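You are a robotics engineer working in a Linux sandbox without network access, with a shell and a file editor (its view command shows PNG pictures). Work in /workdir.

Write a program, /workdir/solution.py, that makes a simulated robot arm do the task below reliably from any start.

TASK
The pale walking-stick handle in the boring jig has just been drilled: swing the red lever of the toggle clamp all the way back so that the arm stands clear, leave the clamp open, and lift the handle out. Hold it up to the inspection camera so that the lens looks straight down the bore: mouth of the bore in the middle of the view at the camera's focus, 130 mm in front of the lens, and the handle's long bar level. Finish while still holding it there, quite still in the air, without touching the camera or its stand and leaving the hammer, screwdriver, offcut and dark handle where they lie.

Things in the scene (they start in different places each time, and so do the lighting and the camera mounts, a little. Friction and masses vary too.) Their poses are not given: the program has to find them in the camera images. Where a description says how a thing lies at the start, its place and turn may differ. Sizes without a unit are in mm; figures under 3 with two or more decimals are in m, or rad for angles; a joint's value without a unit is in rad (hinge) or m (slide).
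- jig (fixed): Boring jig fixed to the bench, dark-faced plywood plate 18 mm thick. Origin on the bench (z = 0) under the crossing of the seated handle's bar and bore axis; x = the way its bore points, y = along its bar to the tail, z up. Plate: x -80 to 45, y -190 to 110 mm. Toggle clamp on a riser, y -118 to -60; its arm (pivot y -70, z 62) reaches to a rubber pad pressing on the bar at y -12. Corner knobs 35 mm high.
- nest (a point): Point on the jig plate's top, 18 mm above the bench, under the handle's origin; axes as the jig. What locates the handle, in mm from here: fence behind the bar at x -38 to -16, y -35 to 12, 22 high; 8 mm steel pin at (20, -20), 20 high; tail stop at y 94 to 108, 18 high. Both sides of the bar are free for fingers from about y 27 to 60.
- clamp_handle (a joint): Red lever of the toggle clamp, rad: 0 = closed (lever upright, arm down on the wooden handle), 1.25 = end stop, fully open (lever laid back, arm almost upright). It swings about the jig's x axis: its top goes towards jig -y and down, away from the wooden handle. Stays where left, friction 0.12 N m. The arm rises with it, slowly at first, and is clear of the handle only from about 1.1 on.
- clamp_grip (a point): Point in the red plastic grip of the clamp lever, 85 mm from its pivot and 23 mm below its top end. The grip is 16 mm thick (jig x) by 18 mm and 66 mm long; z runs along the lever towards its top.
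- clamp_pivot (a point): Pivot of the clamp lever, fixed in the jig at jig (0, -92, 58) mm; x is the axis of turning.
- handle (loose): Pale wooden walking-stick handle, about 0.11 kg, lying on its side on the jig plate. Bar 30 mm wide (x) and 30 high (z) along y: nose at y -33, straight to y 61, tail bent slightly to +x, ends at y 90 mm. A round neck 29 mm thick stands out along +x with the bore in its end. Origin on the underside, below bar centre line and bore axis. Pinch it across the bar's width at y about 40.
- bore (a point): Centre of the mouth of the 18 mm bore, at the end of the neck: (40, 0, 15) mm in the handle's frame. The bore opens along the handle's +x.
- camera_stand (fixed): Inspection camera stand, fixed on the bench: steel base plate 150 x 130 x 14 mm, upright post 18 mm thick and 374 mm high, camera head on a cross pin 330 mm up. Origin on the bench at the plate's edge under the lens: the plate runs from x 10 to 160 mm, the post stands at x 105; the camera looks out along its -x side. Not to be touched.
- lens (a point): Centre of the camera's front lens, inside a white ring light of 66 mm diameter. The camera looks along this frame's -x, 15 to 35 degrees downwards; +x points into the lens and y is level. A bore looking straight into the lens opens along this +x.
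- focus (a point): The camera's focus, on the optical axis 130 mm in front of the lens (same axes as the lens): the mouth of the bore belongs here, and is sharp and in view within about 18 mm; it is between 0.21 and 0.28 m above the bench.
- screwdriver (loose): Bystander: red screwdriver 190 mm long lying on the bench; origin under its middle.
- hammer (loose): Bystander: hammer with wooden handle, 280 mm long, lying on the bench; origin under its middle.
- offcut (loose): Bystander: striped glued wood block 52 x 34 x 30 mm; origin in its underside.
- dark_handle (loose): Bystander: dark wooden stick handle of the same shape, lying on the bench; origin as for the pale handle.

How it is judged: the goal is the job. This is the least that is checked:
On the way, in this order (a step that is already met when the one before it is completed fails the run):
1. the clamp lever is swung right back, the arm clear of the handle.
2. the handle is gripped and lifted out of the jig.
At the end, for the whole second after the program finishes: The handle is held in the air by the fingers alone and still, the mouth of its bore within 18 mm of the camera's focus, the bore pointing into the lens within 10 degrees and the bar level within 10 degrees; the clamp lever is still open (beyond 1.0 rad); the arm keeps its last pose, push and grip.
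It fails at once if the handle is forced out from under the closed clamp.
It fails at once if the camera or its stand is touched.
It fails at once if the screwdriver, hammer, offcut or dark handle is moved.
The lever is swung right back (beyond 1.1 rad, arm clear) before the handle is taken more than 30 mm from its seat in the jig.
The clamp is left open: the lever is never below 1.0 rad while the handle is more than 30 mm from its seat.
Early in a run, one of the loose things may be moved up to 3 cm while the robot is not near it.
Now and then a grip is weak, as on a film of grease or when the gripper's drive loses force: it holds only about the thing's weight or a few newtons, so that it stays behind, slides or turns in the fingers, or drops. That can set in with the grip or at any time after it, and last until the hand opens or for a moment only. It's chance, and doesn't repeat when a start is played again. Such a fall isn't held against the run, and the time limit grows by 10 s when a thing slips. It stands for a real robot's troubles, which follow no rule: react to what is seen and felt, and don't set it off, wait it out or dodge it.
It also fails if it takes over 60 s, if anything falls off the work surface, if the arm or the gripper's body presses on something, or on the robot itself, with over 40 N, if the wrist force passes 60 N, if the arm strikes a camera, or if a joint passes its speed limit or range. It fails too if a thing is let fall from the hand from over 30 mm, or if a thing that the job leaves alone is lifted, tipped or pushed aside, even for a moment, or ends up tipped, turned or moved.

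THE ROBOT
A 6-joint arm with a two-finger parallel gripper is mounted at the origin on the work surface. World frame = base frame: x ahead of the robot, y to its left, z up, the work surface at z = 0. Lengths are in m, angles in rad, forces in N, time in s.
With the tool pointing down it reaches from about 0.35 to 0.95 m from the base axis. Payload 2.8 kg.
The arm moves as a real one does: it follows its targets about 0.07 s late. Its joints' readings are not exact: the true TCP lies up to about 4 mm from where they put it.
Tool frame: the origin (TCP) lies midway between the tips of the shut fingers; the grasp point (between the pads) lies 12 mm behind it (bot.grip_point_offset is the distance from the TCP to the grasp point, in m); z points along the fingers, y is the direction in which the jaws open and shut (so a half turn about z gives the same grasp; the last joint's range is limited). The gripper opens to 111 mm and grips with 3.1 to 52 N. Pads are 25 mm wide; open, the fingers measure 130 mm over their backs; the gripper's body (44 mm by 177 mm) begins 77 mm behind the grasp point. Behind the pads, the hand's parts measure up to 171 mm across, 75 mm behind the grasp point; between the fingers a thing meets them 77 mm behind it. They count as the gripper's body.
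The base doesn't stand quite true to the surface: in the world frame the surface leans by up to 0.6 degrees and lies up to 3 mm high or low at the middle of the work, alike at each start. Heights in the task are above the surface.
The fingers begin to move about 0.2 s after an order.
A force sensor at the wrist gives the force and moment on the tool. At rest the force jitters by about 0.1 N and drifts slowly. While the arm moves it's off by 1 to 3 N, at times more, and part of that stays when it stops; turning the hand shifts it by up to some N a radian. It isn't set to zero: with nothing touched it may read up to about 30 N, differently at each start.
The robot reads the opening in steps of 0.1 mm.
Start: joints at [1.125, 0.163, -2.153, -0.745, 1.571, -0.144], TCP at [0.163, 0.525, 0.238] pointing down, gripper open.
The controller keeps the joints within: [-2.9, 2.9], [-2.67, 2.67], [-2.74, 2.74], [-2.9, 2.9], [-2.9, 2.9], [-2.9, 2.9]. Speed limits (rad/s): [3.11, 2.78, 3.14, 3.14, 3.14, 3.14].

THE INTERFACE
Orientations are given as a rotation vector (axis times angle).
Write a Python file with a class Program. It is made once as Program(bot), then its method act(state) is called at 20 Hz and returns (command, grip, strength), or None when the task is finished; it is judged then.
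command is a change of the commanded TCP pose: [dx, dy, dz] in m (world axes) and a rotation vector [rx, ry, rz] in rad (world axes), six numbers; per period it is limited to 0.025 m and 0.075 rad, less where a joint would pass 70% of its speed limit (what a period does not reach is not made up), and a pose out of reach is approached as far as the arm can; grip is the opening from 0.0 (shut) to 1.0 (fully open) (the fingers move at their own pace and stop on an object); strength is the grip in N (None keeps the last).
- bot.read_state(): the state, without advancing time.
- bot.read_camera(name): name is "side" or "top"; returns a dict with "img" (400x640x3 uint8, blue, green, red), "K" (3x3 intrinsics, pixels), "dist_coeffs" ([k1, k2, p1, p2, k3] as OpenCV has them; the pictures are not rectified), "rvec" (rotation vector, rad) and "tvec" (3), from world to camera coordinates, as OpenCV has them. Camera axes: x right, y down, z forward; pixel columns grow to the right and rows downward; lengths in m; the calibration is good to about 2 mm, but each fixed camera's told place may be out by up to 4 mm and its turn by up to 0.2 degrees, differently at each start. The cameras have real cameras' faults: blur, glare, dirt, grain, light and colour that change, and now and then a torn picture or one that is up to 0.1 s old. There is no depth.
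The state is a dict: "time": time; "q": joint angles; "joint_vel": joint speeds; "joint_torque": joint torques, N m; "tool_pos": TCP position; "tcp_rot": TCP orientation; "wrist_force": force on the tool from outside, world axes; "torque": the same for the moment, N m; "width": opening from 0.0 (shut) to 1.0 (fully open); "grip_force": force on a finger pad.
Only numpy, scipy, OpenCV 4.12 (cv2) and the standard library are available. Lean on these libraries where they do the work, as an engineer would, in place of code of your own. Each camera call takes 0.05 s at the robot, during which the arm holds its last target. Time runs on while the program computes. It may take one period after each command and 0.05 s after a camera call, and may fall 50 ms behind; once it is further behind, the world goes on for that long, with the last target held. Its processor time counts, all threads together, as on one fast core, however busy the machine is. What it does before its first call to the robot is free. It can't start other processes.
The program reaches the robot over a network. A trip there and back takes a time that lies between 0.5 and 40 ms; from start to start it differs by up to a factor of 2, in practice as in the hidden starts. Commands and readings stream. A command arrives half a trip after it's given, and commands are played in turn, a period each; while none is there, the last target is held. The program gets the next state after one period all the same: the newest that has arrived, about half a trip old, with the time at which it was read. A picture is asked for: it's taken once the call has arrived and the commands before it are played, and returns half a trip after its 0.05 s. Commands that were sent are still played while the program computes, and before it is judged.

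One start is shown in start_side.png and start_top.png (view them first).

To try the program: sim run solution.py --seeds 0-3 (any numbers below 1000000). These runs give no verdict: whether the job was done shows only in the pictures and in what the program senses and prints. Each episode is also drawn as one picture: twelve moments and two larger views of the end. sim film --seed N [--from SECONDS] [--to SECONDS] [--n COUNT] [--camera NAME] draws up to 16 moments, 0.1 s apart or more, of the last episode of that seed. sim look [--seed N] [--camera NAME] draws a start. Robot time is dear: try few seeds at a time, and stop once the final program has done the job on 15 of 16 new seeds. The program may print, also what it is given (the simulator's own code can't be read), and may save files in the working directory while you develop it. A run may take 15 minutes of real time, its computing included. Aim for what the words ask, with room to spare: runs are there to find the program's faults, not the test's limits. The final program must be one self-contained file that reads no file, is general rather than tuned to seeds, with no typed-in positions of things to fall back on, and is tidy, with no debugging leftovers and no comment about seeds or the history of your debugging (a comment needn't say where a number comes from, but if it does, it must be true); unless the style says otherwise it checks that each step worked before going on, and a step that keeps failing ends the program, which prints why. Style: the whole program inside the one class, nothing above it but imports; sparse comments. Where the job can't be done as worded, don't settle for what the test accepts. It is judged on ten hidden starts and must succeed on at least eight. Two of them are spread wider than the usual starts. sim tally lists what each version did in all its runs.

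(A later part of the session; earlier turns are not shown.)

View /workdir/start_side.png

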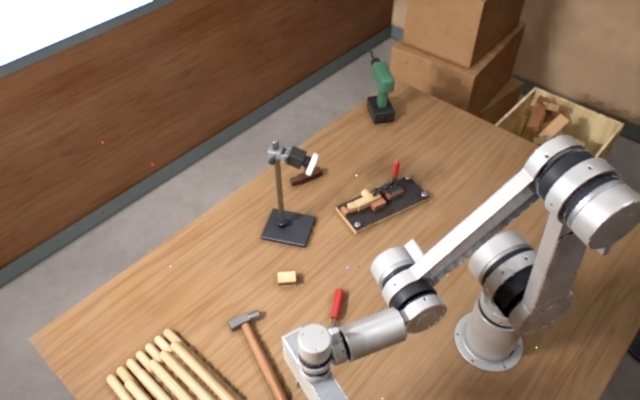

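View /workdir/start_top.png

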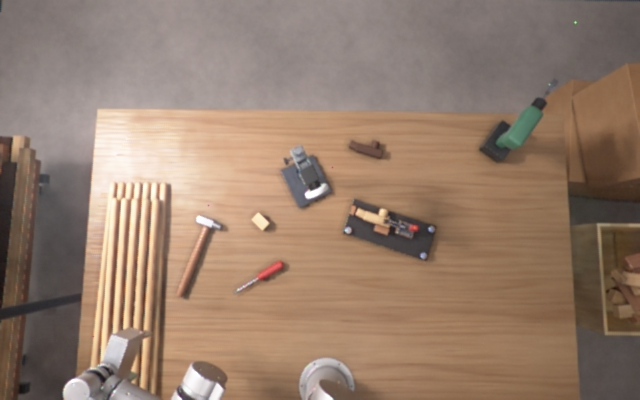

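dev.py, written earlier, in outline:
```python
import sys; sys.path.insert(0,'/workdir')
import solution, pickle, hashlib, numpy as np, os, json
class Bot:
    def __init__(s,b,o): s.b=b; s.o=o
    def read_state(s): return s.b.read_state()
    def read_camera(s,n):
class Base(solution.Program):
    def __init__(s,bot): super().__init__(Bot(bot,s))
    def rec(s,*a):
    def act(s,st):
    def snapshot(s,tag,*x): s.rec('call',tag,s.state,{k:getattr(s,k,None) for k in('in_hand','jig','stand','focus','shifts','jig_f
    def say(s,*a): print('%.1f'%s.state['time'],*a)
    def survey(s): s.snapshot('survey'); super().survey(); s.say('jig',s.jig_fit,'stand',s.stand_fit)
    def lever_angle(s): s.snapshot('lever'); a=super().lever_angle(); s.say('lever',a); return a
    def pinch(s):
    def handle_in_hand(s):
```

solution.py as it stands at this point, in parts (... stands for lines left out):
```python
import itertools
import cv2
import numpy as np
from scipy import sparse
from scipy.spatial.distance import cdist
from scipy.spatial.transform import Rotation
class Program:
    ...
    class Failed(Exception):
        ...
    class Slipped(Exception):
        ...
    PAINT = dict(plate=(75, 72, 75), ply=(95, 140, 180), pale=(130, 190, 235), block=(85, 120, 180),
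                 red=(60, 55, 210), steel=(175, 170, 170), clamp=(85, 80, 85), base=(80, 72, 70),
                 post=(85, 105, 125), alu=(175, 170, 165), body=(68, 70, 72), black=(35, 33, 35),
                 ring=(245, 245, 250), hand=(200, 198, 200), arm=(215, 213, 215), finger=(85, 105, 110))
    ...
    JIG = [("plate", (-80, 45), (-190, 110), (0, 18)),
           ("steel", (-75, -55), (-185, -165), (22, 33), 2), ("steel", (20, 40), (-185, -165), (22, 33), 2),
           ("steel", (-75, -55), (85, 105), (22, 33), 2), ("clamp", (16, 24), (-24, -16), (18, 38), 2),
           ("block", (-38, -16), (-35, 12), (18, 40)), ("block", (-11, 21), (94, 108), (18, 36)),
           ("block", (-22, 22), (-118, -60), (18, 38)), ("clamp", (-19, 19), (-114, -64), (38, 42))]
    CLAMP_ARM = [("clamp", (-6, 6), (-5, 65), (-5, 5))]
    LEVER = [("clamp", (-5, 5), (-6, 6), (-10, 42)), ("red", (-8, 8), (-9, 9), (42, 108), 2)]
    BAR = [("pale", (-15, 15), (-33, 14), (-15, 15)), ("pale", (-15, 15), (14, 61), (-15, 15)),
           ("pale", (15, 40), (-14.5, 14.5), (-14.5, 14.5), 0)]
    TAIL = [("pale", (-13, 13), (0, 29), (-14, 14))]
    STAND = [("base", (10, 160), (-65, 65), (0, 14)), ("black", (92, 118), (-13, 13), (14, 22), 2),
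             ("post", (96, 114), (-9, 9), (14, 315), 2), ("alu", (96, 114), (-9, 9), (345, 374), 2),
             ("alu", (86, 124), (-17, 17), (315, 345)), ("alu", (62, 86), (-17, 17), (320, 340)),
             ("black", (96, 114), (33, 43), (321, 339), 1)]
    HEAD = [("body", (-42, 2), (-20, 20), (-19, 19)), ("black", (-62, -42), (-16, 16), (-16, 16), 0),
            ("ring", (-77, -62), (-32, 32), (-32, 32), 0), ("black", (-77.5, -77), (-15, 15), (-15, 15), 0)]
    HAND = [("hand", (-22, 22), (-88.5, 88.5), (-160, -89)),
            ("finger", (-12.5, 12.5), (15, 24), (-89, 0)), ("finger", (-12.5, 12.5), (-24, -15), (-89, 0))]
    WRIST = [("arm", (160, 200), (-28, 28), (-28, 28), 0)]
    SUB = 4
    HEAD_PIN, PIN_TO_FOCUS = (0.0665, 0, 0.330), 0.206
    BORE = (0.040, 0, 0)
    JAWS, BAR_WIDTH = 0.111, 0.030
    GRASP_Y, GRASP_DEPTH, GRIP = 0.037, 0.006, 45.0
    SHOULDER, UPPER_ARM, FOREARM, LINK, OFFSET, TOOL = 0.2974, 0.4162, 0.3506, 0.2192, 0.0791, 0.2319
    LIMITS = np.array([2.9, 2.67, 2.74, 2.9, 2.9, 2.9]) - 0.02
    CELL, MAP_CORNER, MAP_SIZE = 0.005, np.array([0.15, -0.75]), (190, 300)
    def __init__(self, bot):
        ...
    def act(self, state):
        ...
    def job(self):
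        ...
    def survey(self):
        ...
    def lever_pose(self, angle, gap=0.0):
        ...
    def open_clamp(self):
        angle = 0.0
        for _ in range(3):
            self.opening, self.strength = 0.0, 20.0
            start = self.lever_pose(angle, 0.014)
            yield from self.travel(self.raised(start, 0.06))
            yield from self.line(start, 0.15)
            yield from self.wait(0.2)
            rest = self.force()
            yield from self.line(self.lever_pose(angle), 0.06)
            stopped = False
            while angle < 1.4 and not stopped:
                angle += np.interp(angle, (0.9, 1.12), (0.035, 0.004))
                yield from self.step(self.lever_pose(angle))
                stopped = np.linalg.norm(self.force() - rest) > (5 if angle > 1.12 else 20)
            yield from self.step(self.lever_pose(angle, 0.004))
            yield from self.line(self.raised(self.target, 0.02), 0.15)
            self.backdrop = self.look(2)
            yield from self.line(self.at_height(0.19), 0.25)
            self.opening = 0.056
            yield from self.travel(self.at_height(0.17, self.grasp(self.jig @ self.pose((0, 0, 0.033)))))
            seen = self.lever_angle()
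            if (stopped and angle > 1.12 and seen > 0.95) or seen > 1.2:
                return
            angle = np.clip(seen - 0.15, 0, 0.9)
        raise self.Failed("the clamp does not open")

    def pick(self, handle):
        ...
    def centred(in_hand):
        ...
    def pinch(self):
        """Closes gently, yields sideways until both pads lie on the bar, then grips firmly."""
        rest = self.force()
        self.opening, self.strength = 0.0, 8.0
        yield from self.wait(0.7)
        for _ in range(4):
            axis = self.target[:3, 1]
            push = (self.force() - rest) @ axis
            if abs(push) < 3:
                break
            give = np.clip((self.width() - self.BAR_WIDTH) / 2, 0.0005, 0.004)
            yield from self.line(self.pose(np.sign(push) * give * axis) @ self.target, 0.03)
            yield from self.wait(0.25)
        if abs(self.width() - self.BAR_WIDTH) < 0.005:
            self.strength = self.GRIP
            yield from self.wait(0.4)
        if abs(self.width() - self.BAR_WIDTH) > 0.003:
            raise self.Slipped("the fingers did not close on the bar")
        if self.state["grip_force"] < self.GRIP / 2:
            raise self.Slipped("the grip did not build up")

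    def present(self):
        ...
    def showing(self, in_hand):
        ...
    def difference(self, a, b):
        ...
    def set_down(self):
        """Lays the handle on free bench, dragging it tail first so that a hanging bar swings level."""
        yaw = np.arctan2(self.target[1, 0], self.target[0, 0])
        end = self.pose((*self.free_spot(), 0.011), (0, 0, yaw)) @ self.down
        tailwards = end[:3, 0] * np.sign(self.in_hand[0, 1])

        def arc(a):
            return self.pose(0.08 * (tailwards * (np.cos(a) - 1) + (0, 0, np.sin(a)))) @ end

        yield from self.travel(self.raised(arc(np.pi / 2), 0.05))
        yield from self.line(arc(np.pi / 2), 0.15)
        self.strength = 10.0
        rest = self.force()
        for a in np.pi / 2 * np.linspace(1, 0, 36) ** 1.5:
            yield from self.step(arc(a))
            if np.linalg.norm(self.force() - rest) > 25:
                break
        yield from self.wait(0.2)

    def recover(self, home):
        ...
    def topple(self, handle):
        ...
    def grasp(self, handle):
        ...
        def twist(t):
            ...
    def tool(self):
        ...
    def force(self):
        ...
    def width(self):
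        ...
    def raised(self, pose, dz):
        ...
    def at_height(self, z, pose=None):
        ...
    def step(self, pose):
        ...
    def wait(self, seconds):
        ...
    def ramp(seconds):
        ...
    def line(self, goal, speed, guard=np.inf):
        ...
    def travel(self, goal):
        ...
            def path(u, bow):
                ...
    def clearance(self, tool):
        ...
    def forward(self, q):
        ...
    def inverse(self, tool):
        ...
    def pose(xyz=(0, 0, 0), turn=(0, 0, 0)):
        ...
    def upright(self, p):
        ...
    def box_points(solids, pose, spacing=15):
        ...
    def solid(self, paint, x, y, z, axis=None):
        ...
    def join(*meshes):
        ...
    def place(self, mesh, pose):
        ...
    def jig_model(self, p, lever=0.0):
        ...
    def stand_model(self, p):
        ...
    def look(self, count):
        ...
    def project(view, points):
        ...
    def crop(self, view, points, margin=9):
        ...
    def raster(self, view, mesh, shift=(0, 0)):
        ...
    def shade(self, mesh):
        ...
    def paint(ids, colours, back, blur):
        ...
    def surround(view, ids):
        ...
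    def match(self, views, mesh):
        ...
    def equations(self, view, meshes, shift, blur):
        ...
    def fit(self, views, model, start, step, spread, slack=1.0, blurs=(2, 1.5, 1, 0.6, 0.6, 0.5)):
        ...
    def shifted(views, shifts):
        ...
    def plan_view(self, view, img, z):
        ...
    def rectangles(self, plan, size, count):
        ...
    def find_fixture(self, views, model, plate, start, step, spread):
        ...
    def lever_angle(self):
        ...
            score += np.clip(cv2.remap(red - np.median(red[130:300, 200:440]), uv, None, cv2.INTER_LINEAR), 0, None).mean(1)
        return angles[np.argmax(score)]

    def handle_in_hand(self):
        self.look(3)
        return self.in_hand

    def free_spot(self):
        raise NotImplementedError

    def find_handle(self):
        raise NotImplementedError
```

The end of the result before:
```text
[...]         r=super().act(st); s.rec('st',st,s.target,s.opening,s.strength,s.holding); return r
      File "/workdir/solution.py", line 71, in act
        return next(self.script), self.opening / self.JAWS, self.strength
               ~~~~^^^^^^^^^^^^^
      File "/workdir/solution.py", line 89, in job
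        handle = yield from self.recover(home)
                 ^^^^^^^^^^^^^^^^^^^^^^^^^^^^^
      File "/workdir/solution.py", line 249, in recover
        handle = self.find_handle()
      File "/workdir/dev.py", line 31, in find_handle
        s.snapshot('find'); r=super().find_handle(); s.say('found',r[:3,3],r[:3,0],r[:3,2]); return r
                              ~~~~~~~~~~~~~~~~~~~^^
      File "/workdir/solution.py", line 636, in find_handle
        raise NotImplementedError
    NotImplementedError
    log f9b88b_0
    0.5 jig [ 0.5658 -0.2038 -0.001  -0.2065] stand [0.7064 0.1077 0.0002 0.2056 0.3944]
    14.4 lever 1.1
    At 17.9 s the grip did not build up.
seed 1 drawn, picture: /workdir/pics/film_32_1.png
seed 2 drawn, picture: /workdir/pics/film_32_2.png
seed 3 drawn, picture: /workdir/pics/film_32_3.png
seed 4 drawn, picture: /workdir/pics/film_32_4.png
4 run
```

```bash
cd /workdir; cat > lg.py <<'E'
import pickle,numpy as np,cv2,solution,glob
np.set_printoptions(precision=2,suppress=True,linewidth=200)
def read(n):
    f=open(f'/workdir/logs/{n}.pkl','rb');L=[]
    try:
        while 1: L.append(pickle.load(f))
    except (EOFError,pickle.UnpicklingError): pass
    return L
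class Fake:
    def __init__(s,L,i): s.L=L; s.seek(i)
    def seek(s,i): s.i=i; s.st=next(x[2] for x in s.L[i::-1] if x[0]=='call') if i else None
    def read_state(s): return s.st
    def read_camera(s,n):
        while not(s.L[s.i][0]=='img' and s.L[s.i][1]==n): s.i+=1
        s.i+=1; return s.L[s.i-1][2]
def calls(L,tag): return [i for i,x in enumerate(L) if x[0]=='call' and x[1]==tag]
def replay(n,cls=solution.Program):
    L=read(n); b=Fake(L,0); P=cls(b); P.survey(); P.state=None; P.backdrop=P.look(2); return L,b,P
def trace(n,t0,t1,k=1):
    S=[x for x in read(n) if x[0]=='st' and t0<x[1]['time']<t1]
    for _,s,c,o,f,h in S[::k]: print('%.2f'%s['time'],s['tool_pos']*1e3,(c[:3,3]-s['tool_pos'])*1e3,s['wrist_force']-S[0][1]['wrist_force'],'w %.1f f %.1f'%(s['width']*111,s['grip_force']),f,h)
E
python3 - <<'E'
from lg import *
trace('f9b88b_0',16.4,18.6)
trace('6df7c8_0',0,14.2,5)
rows=[]
for n in('6df7c8_0','b6d585_0','5795ec_0'):
    L,b,P=replay(n); row=[]
    for tag,c in(('lever',1),('hand',3)):
        i=calls(L,tag)[0]; b.seek(i)
        for w in P.look(c):
            p=b.st['tool_pos'] if tag=='hand' else (P.jig@(0,-.1,.06,1))[:3]
            u=P.project(w,p).astype(int); row.append(cv2.resize(np.clip(w['img'][u[1]-55:u[1]+55,u[0]-55:u[0]+55],0,255).astype(np.uint8),None,fx=4,fy=4,interpolation=cv2.INTER_CUBIC))
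    rows.append(np.hstack(row))
cv2.imwrite('z.png',np.vstack(rows))
E
```

View /workdir/z.png

```text
16.45 [ 571.34 -166.42   32.68] [ 2.06 -1.21 -4.04] [0. 0. 0.] w 56.0 f 0.0 20.0 False
16.50 [ 571.06 -166.29   30.55] [ 2.33 -1.34 -3.07] [-0.18 -0.47 -0.04] w 56.0 f 0.0 20.0 False
16.55 [ 570.8  -166.18   28.69] [ 2.59 -1.45 -2.05] [-0.34 -1.2  -0.39] w 56.0 f 0.0 20.0 False
16.60 [ 571.08 -166.3    27.4 ] [ 2.31 -1.33 -1.27] [ 0.27 -1.27 -0.67] w 56.0 f 0.0 20.0 False
16.65 [ 571.67 -166.56   26.62] [ 1.72 -1.07 -0.66] [ 0.42 -0.5  -0.54] w 56.0 f 0.0 20.0 False
16.70 [ 572.16 -166.78   26.12] [ 1.23 -0.85 -0.16] [ 0.44 -0.64 -0.22] w 56.0 f 0.0 20.0 False
16.75 [ 572.48 -166.92   25.85] [ 0.91 -0.71  0.11] [-0.09 -0.53 -0.26] w 56.0 f 0.0 20.0 False
16.80 [ 572.72 -167.03   25.87] [ 0.67 -0.6   0.09] [-0.13 -0.55 -0.06] w 56.0 f 0.0 20.0 False
16.85 [ 572.93 -167.12   26.01] [ 0.46 -0.51 -0.05] [-0.28 -0.45 -0.06] w 56.0 f 0.0 8.0 False
16.90 [ 573.06 -167.18   26.08] [ 0.33 -0.45 -0.12] [-0.38 -0.6  -0.07] w 56.0 f 0.0 8.0 False
16.95 [ 573.14 -167.22   26.13] [ 0.26 -0.41 -0.17] [-0.37 -0.48 -0.07] w 56.0 f 0.0 8.0 False
17.00 [ 573.21 -167.24   26.17] [ 0.19 -0.39 -0.21] [-0.48 -0.51 -0.13] w 56.0 f 0.0 8.0 False
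17.05 [ 573.25 -167.26   26.2 ] [ 0.14 -0.36 -0.24] [-0.22 -0.45 -0.02] w 56.0 f 0.0 8.0 False
17.10 [ 573.3  -167.28   26.22] [ 0.09 -0.35 -0.26] [-0.5  -0.49 -0.23] w 55.5 f 0.0 8.0 False
17.15 [ 573.32 -167.29   26.24] [ 0.07 -0.33 -0.28] [-0.42 -0.48 -0.13] w 51.9 f 0.0 8.0 False
17.20 [ 573.35 -167.31   26.25] [ 0.05 -0.32 -0.29] [-0.52 -0.46 -0.07] w 46.5 f 0.0 8.0 False
17.25 [ 573.37 -167.32   26.26] [ 0.02 -0.31 -0.3 ] [-0.33 -0.63 -0.09] w 40.6 f 0.0 8.0 False
17.30 [ 573.39 -167.31   26.27] [ 0.   -0.32 -0.31] [ 0.3  -0.67 -0.49] w 34.6 f 0.6 8.0 False
17.35 [ 573.41 -167.33   26.29] [-0.02 -0.3  -0.33] [ 0.11 -0.53 -0.56] w 30.2 f 7.9 8.0 False
17.40 [ 573.42 -167.34   26.29] [-0.03 -0.29 -0.33] [-0.02 -0.58 -0.59] w 30.2 f 7.9 8.0 False
17.45 [ 573.42 -167.34   26.29] [-0.03 -0.29 -0.33] [-0.01 -0.53 -0.69] w 30.2 f 7.9 8.0 False
17.50 [ 573.46 -167.19   26.29] [-0.07 -0.44 -0.33] [-0.14 -0.31 -0.33] w 30.2 f 7.9 8.0 False
17.55 [ 573.67 -166.94   26.39] [-0.28 -0.69 -0.43] [ 2.33 -0.97  0.35] w 30.1 f 4.5 45.0 False
17.60 [ 573.82 -166.8    26.42] [-0.43 -0.83 -0.46] [ 1.1  -0.79 -0.  ] w 30.1 f 2.2 45.0 False
17.65 [ 573.84 -166.71   26.42] [-0.44 -0.91 -0.46] [ 0.74 -0.61 -0.13] w 30.1 f 2.1 45.0 False
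17.70 [ 573.85 -166.68   26.42] [-0.46 -0.95 -0.46] [ 0.75 -0.47 -0.15] w 30.1 f 2.0 45.0 False
17.75 [ 573.85 -166.68   26.42] [-0.45 -0.95 -0.46] [ 0.7  -0.65 -0.1 ] w 30.0 f 2.0 45.0 False
17.80 [ 573.84 -166.68   26.41] [-0.45 -0.95 -0.45] [ 0.69 -0.55 -0.15] w 30.0 f 2.0 45.0 False
17.85 [ 573.85 -166.67   26.42] [-0.46 -0.96 -0.46] [ 0.69 -0.45 -0.07] w 30.0 f 2.0 45.0 False
17.90 [ 573.85 -166.67   26.42] [-0.45 -0.96 -0.46] [ 0.73 -0.49 -0.24] w 30.0 f 2.0 45.0 False
17.95 [ 573.85 -166.68   26.42] [-0.46 -0.95 -0.46] [ 0.71 -0.57 -0.07] w 30.0 f 2.0 45.0 False
18.00 [ 573.85 -166.68   26.42] [-0.45 -0.95 -0.46] [ 0.68 -0.5  -0.1 ] w 30.0 f 2.0 45.0 False
18.05 [ 573.85 -166.68   26.42] [-0.46 -0.95 -0.46] [ 0.73 -0.51 -0.  ] w 30.0 f 2.0 45.0 False
18.10 [ 573.84 -166.67   26.41] [-0.45 -0.96 -0.45] [ 0.65 -0.56 -0.12] w 30.0 f 2.0 45.0 False
18.15 [ 573.84 -166.68   26.42] [-0.45 -0.95 -0.46] [ 0.76 -0.5  -0.05] w 30.0 f 2.0 45.0 False
18.20 [ 573.83 -166.67   26.4 ] [-0.44 -0.96 -0.44] [-0.1  -0.32 -0.21] w 30.5 f 0.0 45.0 False
18.25 [ 573.82 -166.67   26.4 ] [-0.43 -0.96 -0.44] [-0.2  -0.3  -0.34] w 34.2 f 0.0 45.0 False
18.30 [ 573.83 -166.67   26.4 ] [-0.44 -0.96 -0.44] [-0.31 -0.39 -0.42] w 39.5 f 0.0 45.0 False
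18.35 [ 573.83 -166.67   26.41] [-0.44 -0.96 -0.45] [-0.07 -0.34 -0.29] w 45.3 f 0.0 45.0 False
18.40 [ 573.83 -166.67   26.4 ] [-0.44 -0.96 -0.44] [-0.12 -0.3  -0.18] w 48.3 f 0.0 45.0 False
18.45 [ 573.83 -166.67   26.41] [-0.44 -0.96  0.19] [-0.26 -0.23 -0.17] w 49.4 f 0.0 45.0 False
18.50 [ 573.83 -166.67   26.4 ] [-0.44 -0.96  2.09] [-0.16 -0.33 -0.19] w 49.7 f 0.0 45.0 False
18.55 [ 573.83 -166.67   26.41] [-0.44 -0.96  5.2 ] [-0.02 -0.34 -0.19] w 50.0 f 0.0 45.0 False
1.31 [163.29 524.73 237.83] [ 1.69 -0.49 -0.07] [0. 0. 0.] w 111.0 f 0.0 20.0 False
1.56 [167.28 523.47 237.83] [16.46 -5.07 -0.9 ] [-0.6   0.56  0.01] w 107.6 f 0.0 20.0 False
1.81 [195.24 514.25 238.33] [26.38 -9.96 -3.09] [-1.04  1.3   0.85] w 78.4 f 0.0 20.0 False
2.06 [240.04 496.42 236.69] [ 34.78 -17.63  -3.94] [-1.86  0.4  -0.03] w 47.6 f 0.0 20.0 False
2.31 [297.46 466.06 234.1 ] [ 40.01 -27.28  -4.49] [0.74 0.04 1.09] w 16.9 f 0.0 20.0 False
2.56 [361.84 420.38 230.95] [ 40.34 -37.58  -4.96] [-0.96  1.28 -1.85] w 0.4 f 0.0 20.0 False
2.81 [425.54 358.78 227.42] [ 35.73 -46.58  -5.33] [-2.   -0.8   1.64] w 0.4 f 0.0 20.0 False
3.06 [481.13 283.79 223.7 ] [ 27.33 -52.2   -5.57] [-2.77 -1.77 -1.53] w 0.4 f 0.0 20.0 False
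3.31 [523.23 201.05 220.01] [ 17.19 -53.    -5.68] [-2.85  0.8  -0.62] w 0.4 f 0.0 20.0 False
3.56 [549.75 118.1  216.55] [  7.68 -48.66  -5.64] [-4.07 -0.92 -1.29] w 0.4 f 0.0 20.0 False
3.81 [562.18  42.81 213.52] [  0.69 -39.9   -5.46] [-2.67 -1.08 -0.1 ] w 0.4 f 0.0 20.0 False
4.06 [564.69 -18.3  211.09] [ -2.91 -28.02  -5.13] [-2.73  0.32 -0.01] w 0.4 f 0.0 20.0 False
4.31 [562.66 -60.49 209.18] [ -3.51 -14.55  -4.45] [-2.45 -0.64 -0.62] w 0.4 f 0.0 20.0 False
4.56 [560.45 -80.7  207.06] [-2.19 -1.5  -2.63] [-3.47 -0.27  0.25] w 0.4 f 0.0 20.0 False
4.81 [559.29 -82.39 204.55] [ -1.03   0.19 -13.46] [-3.77  0.11  0.68] w 0.4 f 0.0 20.0 False
5.06 [558.67 -82.21 182.23] [ -0.4    0.01 -19.28] [-5.25 -0.03 -0.11] w 0.4 f 0.0 20.0 False
5.31 [557.88 -81.98 152.98] [ 0.38 -0.21 -7.97] [-4.41 -0.06 -0.3 ] w 0.4 f 0.0 20.0 False
5.56 [557.9  -81.98 143.28] [ 0.36 -0.21  1.14] [-3.66 -0.19 -0.03] w 0.4 f 0.0 20.0 False
5.81 [557.94 -82.05 143.33] [ 0.89 -6.13  1.1 ] [-4.09  0.11 -0.18] w 0.4 f 0.0 20.0 False
6.06 [556.97 -90.29 143.54] [ 2.58 -5.57  0.88] [-3.67 -0.49  0.38] w 0.4 f 0.0 20.0 False
6.31 [560.4  -98.15 146.91] [ 0.3  -9.88 -2.06] [-3.99  0.38 -0.61] w 0.4 f 0.0 20.0 False
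6.56 [ 562.18 -113.36  147.03] [-0.1  -9.44 -4.  ] [-3.94  2.66  2.31] w 0.4 f 1.1 20.0 False
6.81 [ 562.7  -127.77  142.26] [ 0.72 -9.25 -3.6 ] [-3.35  2.08  1.69] w 0.4 f 1.1 20.0 False
7.06 [ 562.86 -141.3   135.74] [ 1.81 -8.96 -3.87] [-5.01  0.66  2.31] w 0.4 f 1.2 20.0 False
7.31 [ 564.77 -154.4   128.73] [ 1.01 -7.73 -5.87] [-6.21  0.07  2.59] w 0.4 f 1.1 20.0 False
7.56 [ 566.36 -165.85  119.49] [ 0.28 -5.47 -6.38] [-5.28 -0.55  2.54] w 0.4 f 1.1 20.0 False
7.81 [ 566.99 -172.95  110.72] [ 0.04 -2.45 -3.13] [-3.73 -0.29  2.81] w 0.4 f 0.9 20.0 False
8.06 [ 567.31 -175.77  106.99] [-0.11 -1.38 -2.08] [-4.5  -0.27  2.23] w 0.4 f 0.8 20.0 False
8.31 [ 567.45 -177.06  104.97] [-0.17 -1.01 -1.57] [-4.37 -0.62  2.14] w 0.4 f 0.7 20.0 False
8.56 [ 567.56 -177.94  103.55] [-0.2  -0.99 -1.62] [-4.32 -0.64  1.84] w 0.4 f 0.7 20.0 False
8.81 [ 567.64 -178.81  102.  ] [-0.2  -0.95 -1.57] [-3.85 -0.73  1.89] w 0.4 f 0.7 20.0 False
9.06 [ 567.71 -179.63  100.49] [-0.19 -0.94 -1.57] [-3.59 -0.99  1.58] w 0.4 f 0.7 20.0 False
9.31 [ 567.78 -180.42   98.98] [-0.19 -0.91 -1.58] [-3.61 -0.45  1.65] w 0.4 f 0.7 20.0 False
9.56 [ 567.83 -181.26   97.46] [-0.17 -0.82 -1.6 ] [-3.18 -0.55  1.89] w 0.4 f 0.6 20.0 False
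9.81 [ 567.87 -181.99   95.89] [-0.15 -0.79 -1.59] [-3.41 -1.01  2.14] w 0.4 f 0.6 20.0 False
10.06 [ 567.92 -182.68   94.32] [-0.13 -0.78 -1.58] [-3.3  -0.75  1.64] w 0.4 f 0.6 20.0 False
10.31 [ 568.21 -183.18   93.34] [-0.5   0.57  5.54] [-10.01   3.69  12.65] w 0.4 f 6.7 20.0 False
10.56 [ 566.37 -182.33  100.75] [ 1.34 -0.27 14.43] [-4.11 -1.01 -1.65] w 0.4 f 0.0 20.0 False
11.18 [ 567.87 -183.04  118.61] [-0.16  0.44 13.33] [-3.9  -0.34  0.69] w 0.4 f 0.0 20.0 False
11.43 [ 565.44 -181.89  140.48] [ 2.27 -0.71 33.53] [-3.82 -0.32 -1.83] w 0.4 f 0.0 20.0 False
11.68 [ 567.57 -182.9   184.29] [0.16 0.6  5.67] [-4.45 -0.94 -0.07] w 0.4 f 0.0 20.0 False
11.93 [ 567.89 -182.04  190.45] [ 0.65 10.03 -1.57] [-3.77 -0.58  0.31] w 0.7 f 0.0 20.0 False
12.18 [ 570.12 -167.12  188.42] [-0.46 18.58 -2.  ] [-4.83  0.44  0.43] w 26.9 f 0.0 20.0 False
12.43 [ 570.7  -139.37  184.04] [-1.15 23.84 -1.03] [-4.99 -0.28  1.1 ] w 54.4 f 0.0 20.0 False
12.68 [ 570.05 -103.9   180.63] [-3.04 25.82 -1.43] [-5.5   1.88  2.06] w 56.0 f 0.0 20.0 False
12.93 [566.68 -66.18 176.82] [-4.65 24.27 -1.26] [-3.85  2.85  1.83] w 56.0 f 0.0 20.0 False
13.18 [561.26 -31.55 173.39] [-5.25 19.36 -0.8 ] [-5.45  5.49  1.19] w 56.0 f 0.0 20.0 False
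13.43 [555.5   -5.01 170.8 ] [-4.39 12.18 -0.13] [-5.08  3.72 -0.74] w 56.0 f 0.0 20.0 False
13.68 [551.57  10.11 169.32] [-2.34  3.77  0.68] [-4.92  4.46 -0.11] w 56.0 f 0.0 20.0 False
14.17 [550.86  13.91 171.37] [ -0.24  -0.2  -31.68] [-4.83  4.82  1.99] w 56.0 f 0.0 20.0 False
```

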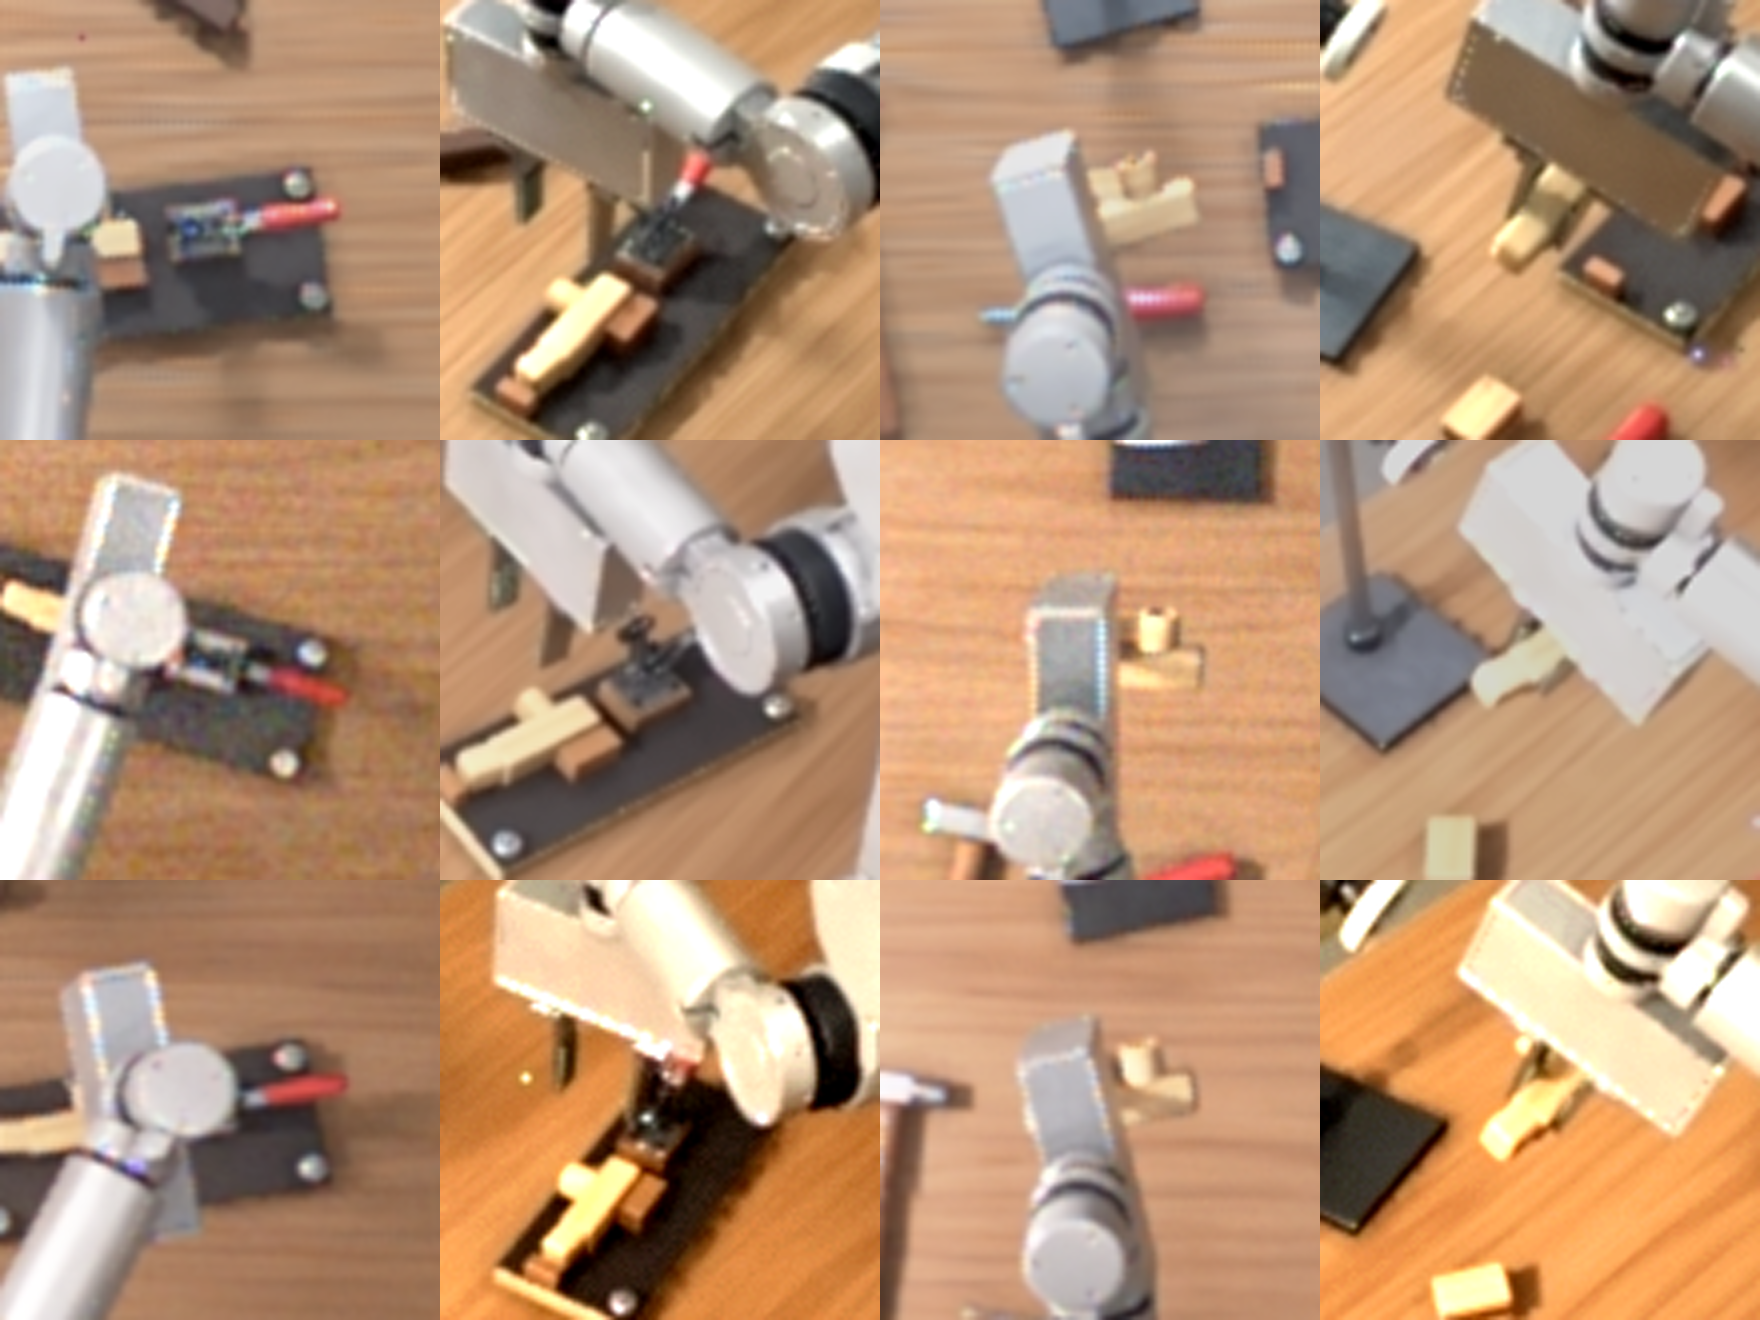

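```bash
cd /workdir; python3 - <<'E'
s=open('solution.py').read()
def rep(a,b):
    global s
    assert s.count(a)==1,a
    s=s.replace(a,b)
rep("""            rest = self.force()
            yield from self.line(self.lever_pose(angle), 0.06)
            stopped = False
""","""            yield from self.line(self.lever_pose(angle), 0.06)
            forces, stopped = [self.force()] * 6, False
""")
rep("""                stopped = np.linalg.norm(self.force() - rest) > (5 if angle > 1.12 else 20)
""","""                forces.append(self.force())
                stopped = np.linalg.norm(forces[-1] - forces[-6]) > (6 if angle > 1.08 else 20)
""")
rep("""            seen = self.lever_angle()
            if (stopped and angle > 1.12 and seen > 0.95) or seen > 1.2:
                return
            angle = np.clip(seen - 0.15, 0, 0.9)
""","""            seen = self.lever_angle()
            if stopped and angle > 1.13 and seen > 0.6:
                return
            angle = np.clip(seen - 0.3, 0, 0.8)
""")
rep("""    def free_spot(self):
        raise NotImplementedError
""","""    def free_spot(self):
        \"\"\"A bare patch of bench within easy reach, as near to the hand as there is one.\"\"\"
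        top = self.first_views[0]
        plan = np.uint8(np.clip(45 * np.log(self.plan_view(top, cv2.GaussianBlur(top["img"], (0, 0), 1), 0) + 20), 0, 255))
        bare = np.uint8(cv2.absdiff(plan, cv2.medianBlur(plan, 41)).max(axis=2) < 7)
        room = cv2.distanceTransform(bare, cv2.DIST_L2, 5).ravel() * self.CELL
        spots = self.MAP_CORNER + self.CELL * np.indices(bare.shape)[::-1].reshape(2, -1).T
        radius = np.linalg.norm(spots, axis=1)
        usable = (radius > 0.45) & (radius < 0.72) & (spots[:, 0] > 0.3)
        usable &= cdist(spots, self.keep_off[::10, :2]).min(axis=1) > 0.18
        score = np.minimum(room, 0.12) - 0.04 * np.linalg.norm(spots - self.target[:2, 3], axis=1)
        return spots[usable][score[usable].argmax()]
""")
rep("""    def find_handle(self):
        raise NotImplementedError
""","""    def find_handle(self):
        self.look(3)
        raise self.Failed("no search yet")
""")
rep("""        yield from self.travel(self.raised(arc(np.pi / 2), 0.05))
        yield from self.line(arc(np.pi / 2), 0.15)
""","""        yield from self.travel(self.at_height(0.24, arc(np.pi / 2)))
        yield from self.line(arc(np.pi / 2), 0.2)
""")
open('solution.py','w').write(s)
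E
cat > d3.py <<'E'
import sys; sys.path.insert(0,'/workdir')
import dev, numpy as np, json
class Skew(dev.Base):
    """first grasp is askew by (turn deg, along mm, up mm) without the program knowing"""
    n=0
    def pick(s,handle):
        s.n+=1
        if s.n>1: 
            s.truth=None; yield from super().pick(handle); return
        Q=json.load(open('/workdir/skew.json')); k=min(Q,key=lambda k:np.linalg.norm(np.array(eval(k))-s.jig_fit[:2])); a,dy,dz=Q[k]; s.say('skew',a,dy,dz)
        c=s.pose((0,.037,.004)); fake=handle@s.pose((0,dy/1e3,dz/1e3))@c@s.pose(turn=(-np.radians(a),0,0))@np.linalg.inv(c)
        g=s.grasp(handle); s.nom=s.centred(np.linalg.inv(g)@handle); s.real=handle
        old=s.grasp; s.grasp=lambda h:fake@np.linalg.inv(handle)@g
        yield from super().pick(fake); s.grasp=old
        s.truth=s.in_hand@np.linalg.inv(fake)@handle
        yield from s.line(s.pose(s.target[:3,3]-g[:3,3])@g,.1)
class Program(Skew):
    def handle_in_hand(s):
        super().handle_in_hand(); s.in_hand=s.truth; return None
E
python3 - <<'E'
import pickle,json
r=pickle.load(open('/workdir/res.pkl','rb'))
sk={5:(10,0,0),9:(20,3,4),11:(0,10,0),13:(35,0,6),18:(8,0,5),8:(45,0,8),16:(15,-4,2),19:(25,5,5),0:(12,3,3),22:(40,4,8),7:(0,0,9),15:(20,0,3)}
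json.dump({str(tuple(map(float,r[i][0][:2]))):v for i,v in sk.items()},open('/workdir/skew.json','w'))
E
sim run d3.py --seeds 5,9,11,13
```

```text
seed 5: ran (39.83 s, 0.84 s of it while the program computed)
  peaks (forces smoothed over 0.04 s; joint_speed as a share of its limit): {'wrist_N': 17.06, 'joint_speed': 0.46}
  printed:
    log 6d36f8_0
    0.5 jig [ 0.4899 -0.1421 -0.     -0.0032] stand [ 0.6482  0.1662 -0.0005  0.0416  0.3345]
    14.0 lever 1.2750000000000001
    14.0 skew 10 0 0
    17.6 pinched, moved [0. 0. 0.] 0.029869763878875268
    21.8 in hand [0. 0.]
    At 29.1 s the handle had moved in the fingers and was laid down.
    Stopped: no search yet.
seed 9: ran (37.74 s, 0.87 s of it while the program computed)
  peaks (forces smoothed over 0.04 s; joint_speed as a share of its limit): {'wrist_N': 18.23, 'joint_speed': 0.31}
  printed:
    log 5bb93d_0
    0.5 jig [ 0.5207 -0.2756 -0.0016 -0.3465] stand [ 0.6652  0.2041 -0.0022 -0.047   0.252 ]
    15.1 lever 1.05
    15.1 skew 20 3 4
    20.9 pinched, moved [0. 0. 0.] 0.029869763878875268
    26.5 in hand [0. 0.]
    At 31.5 s the handle had moved in the fingers and was laid down.
    Stopped: no search yet.
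seed 11: ran (36.47 s, 0.84 s of it while the program computed)
  peaks (forces smoothed over 0.04 s; joint_speed as a share of its limit): {'wrist_N': 17.37, 'joint_speed': 0.46}
  printed:
    log 183df6_0
    0.5 jig [ 0.5017 -0.2243  0.001  -0.299 ] stand [0.6757 0.2927 0.001  0.2301 0.4409]
    14.6 lever 1.2750000000000001
    14.6 skew 0 10 0
    20.2 pinched, moved [0. 0. 0.] 0.029869763878875268
    24.9 in hand [0. 0.]
    At 29.6 s the handle had moved in the fingers and was laid down.
    Stopped: no search yet.
seed 13: ran (36.75 s, 0.82 s of it while the program computed)
  peaks (forces smoothed over 0.04 s; joint_speed as a share of its limit): {'wrist_N': 18.18, 'joint_speed': 0.45}
  printed:
    log 5f5228_0
    0.5 jig [ 0.5239 -0.1953 -0.0002  0.0299] stand [0.7544 0.1404 0.0003 0.4204 0.3758]
    14.5 lever 1.2750000000000001
    14.5 skew 35 0 6
    20.6 pinched, moved [0. 0. 0.] 0.03042496395097332
    25.5 in hand [0. 0.]
    At 30.0 s the handle had moved in the fingers and was laid down.
    Stopped: no search yet.
seed 5 drawn, picture: /workdir/pics/film_36_5.png
seed 9 drawn, picture: /workdir/pics/film_36_9.png
seed 11 drawn, picture: /workdir/pics/film_36_11.png
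seed 13 drawn, picture: /workdir/pics/film_36_13.png
4 run
```

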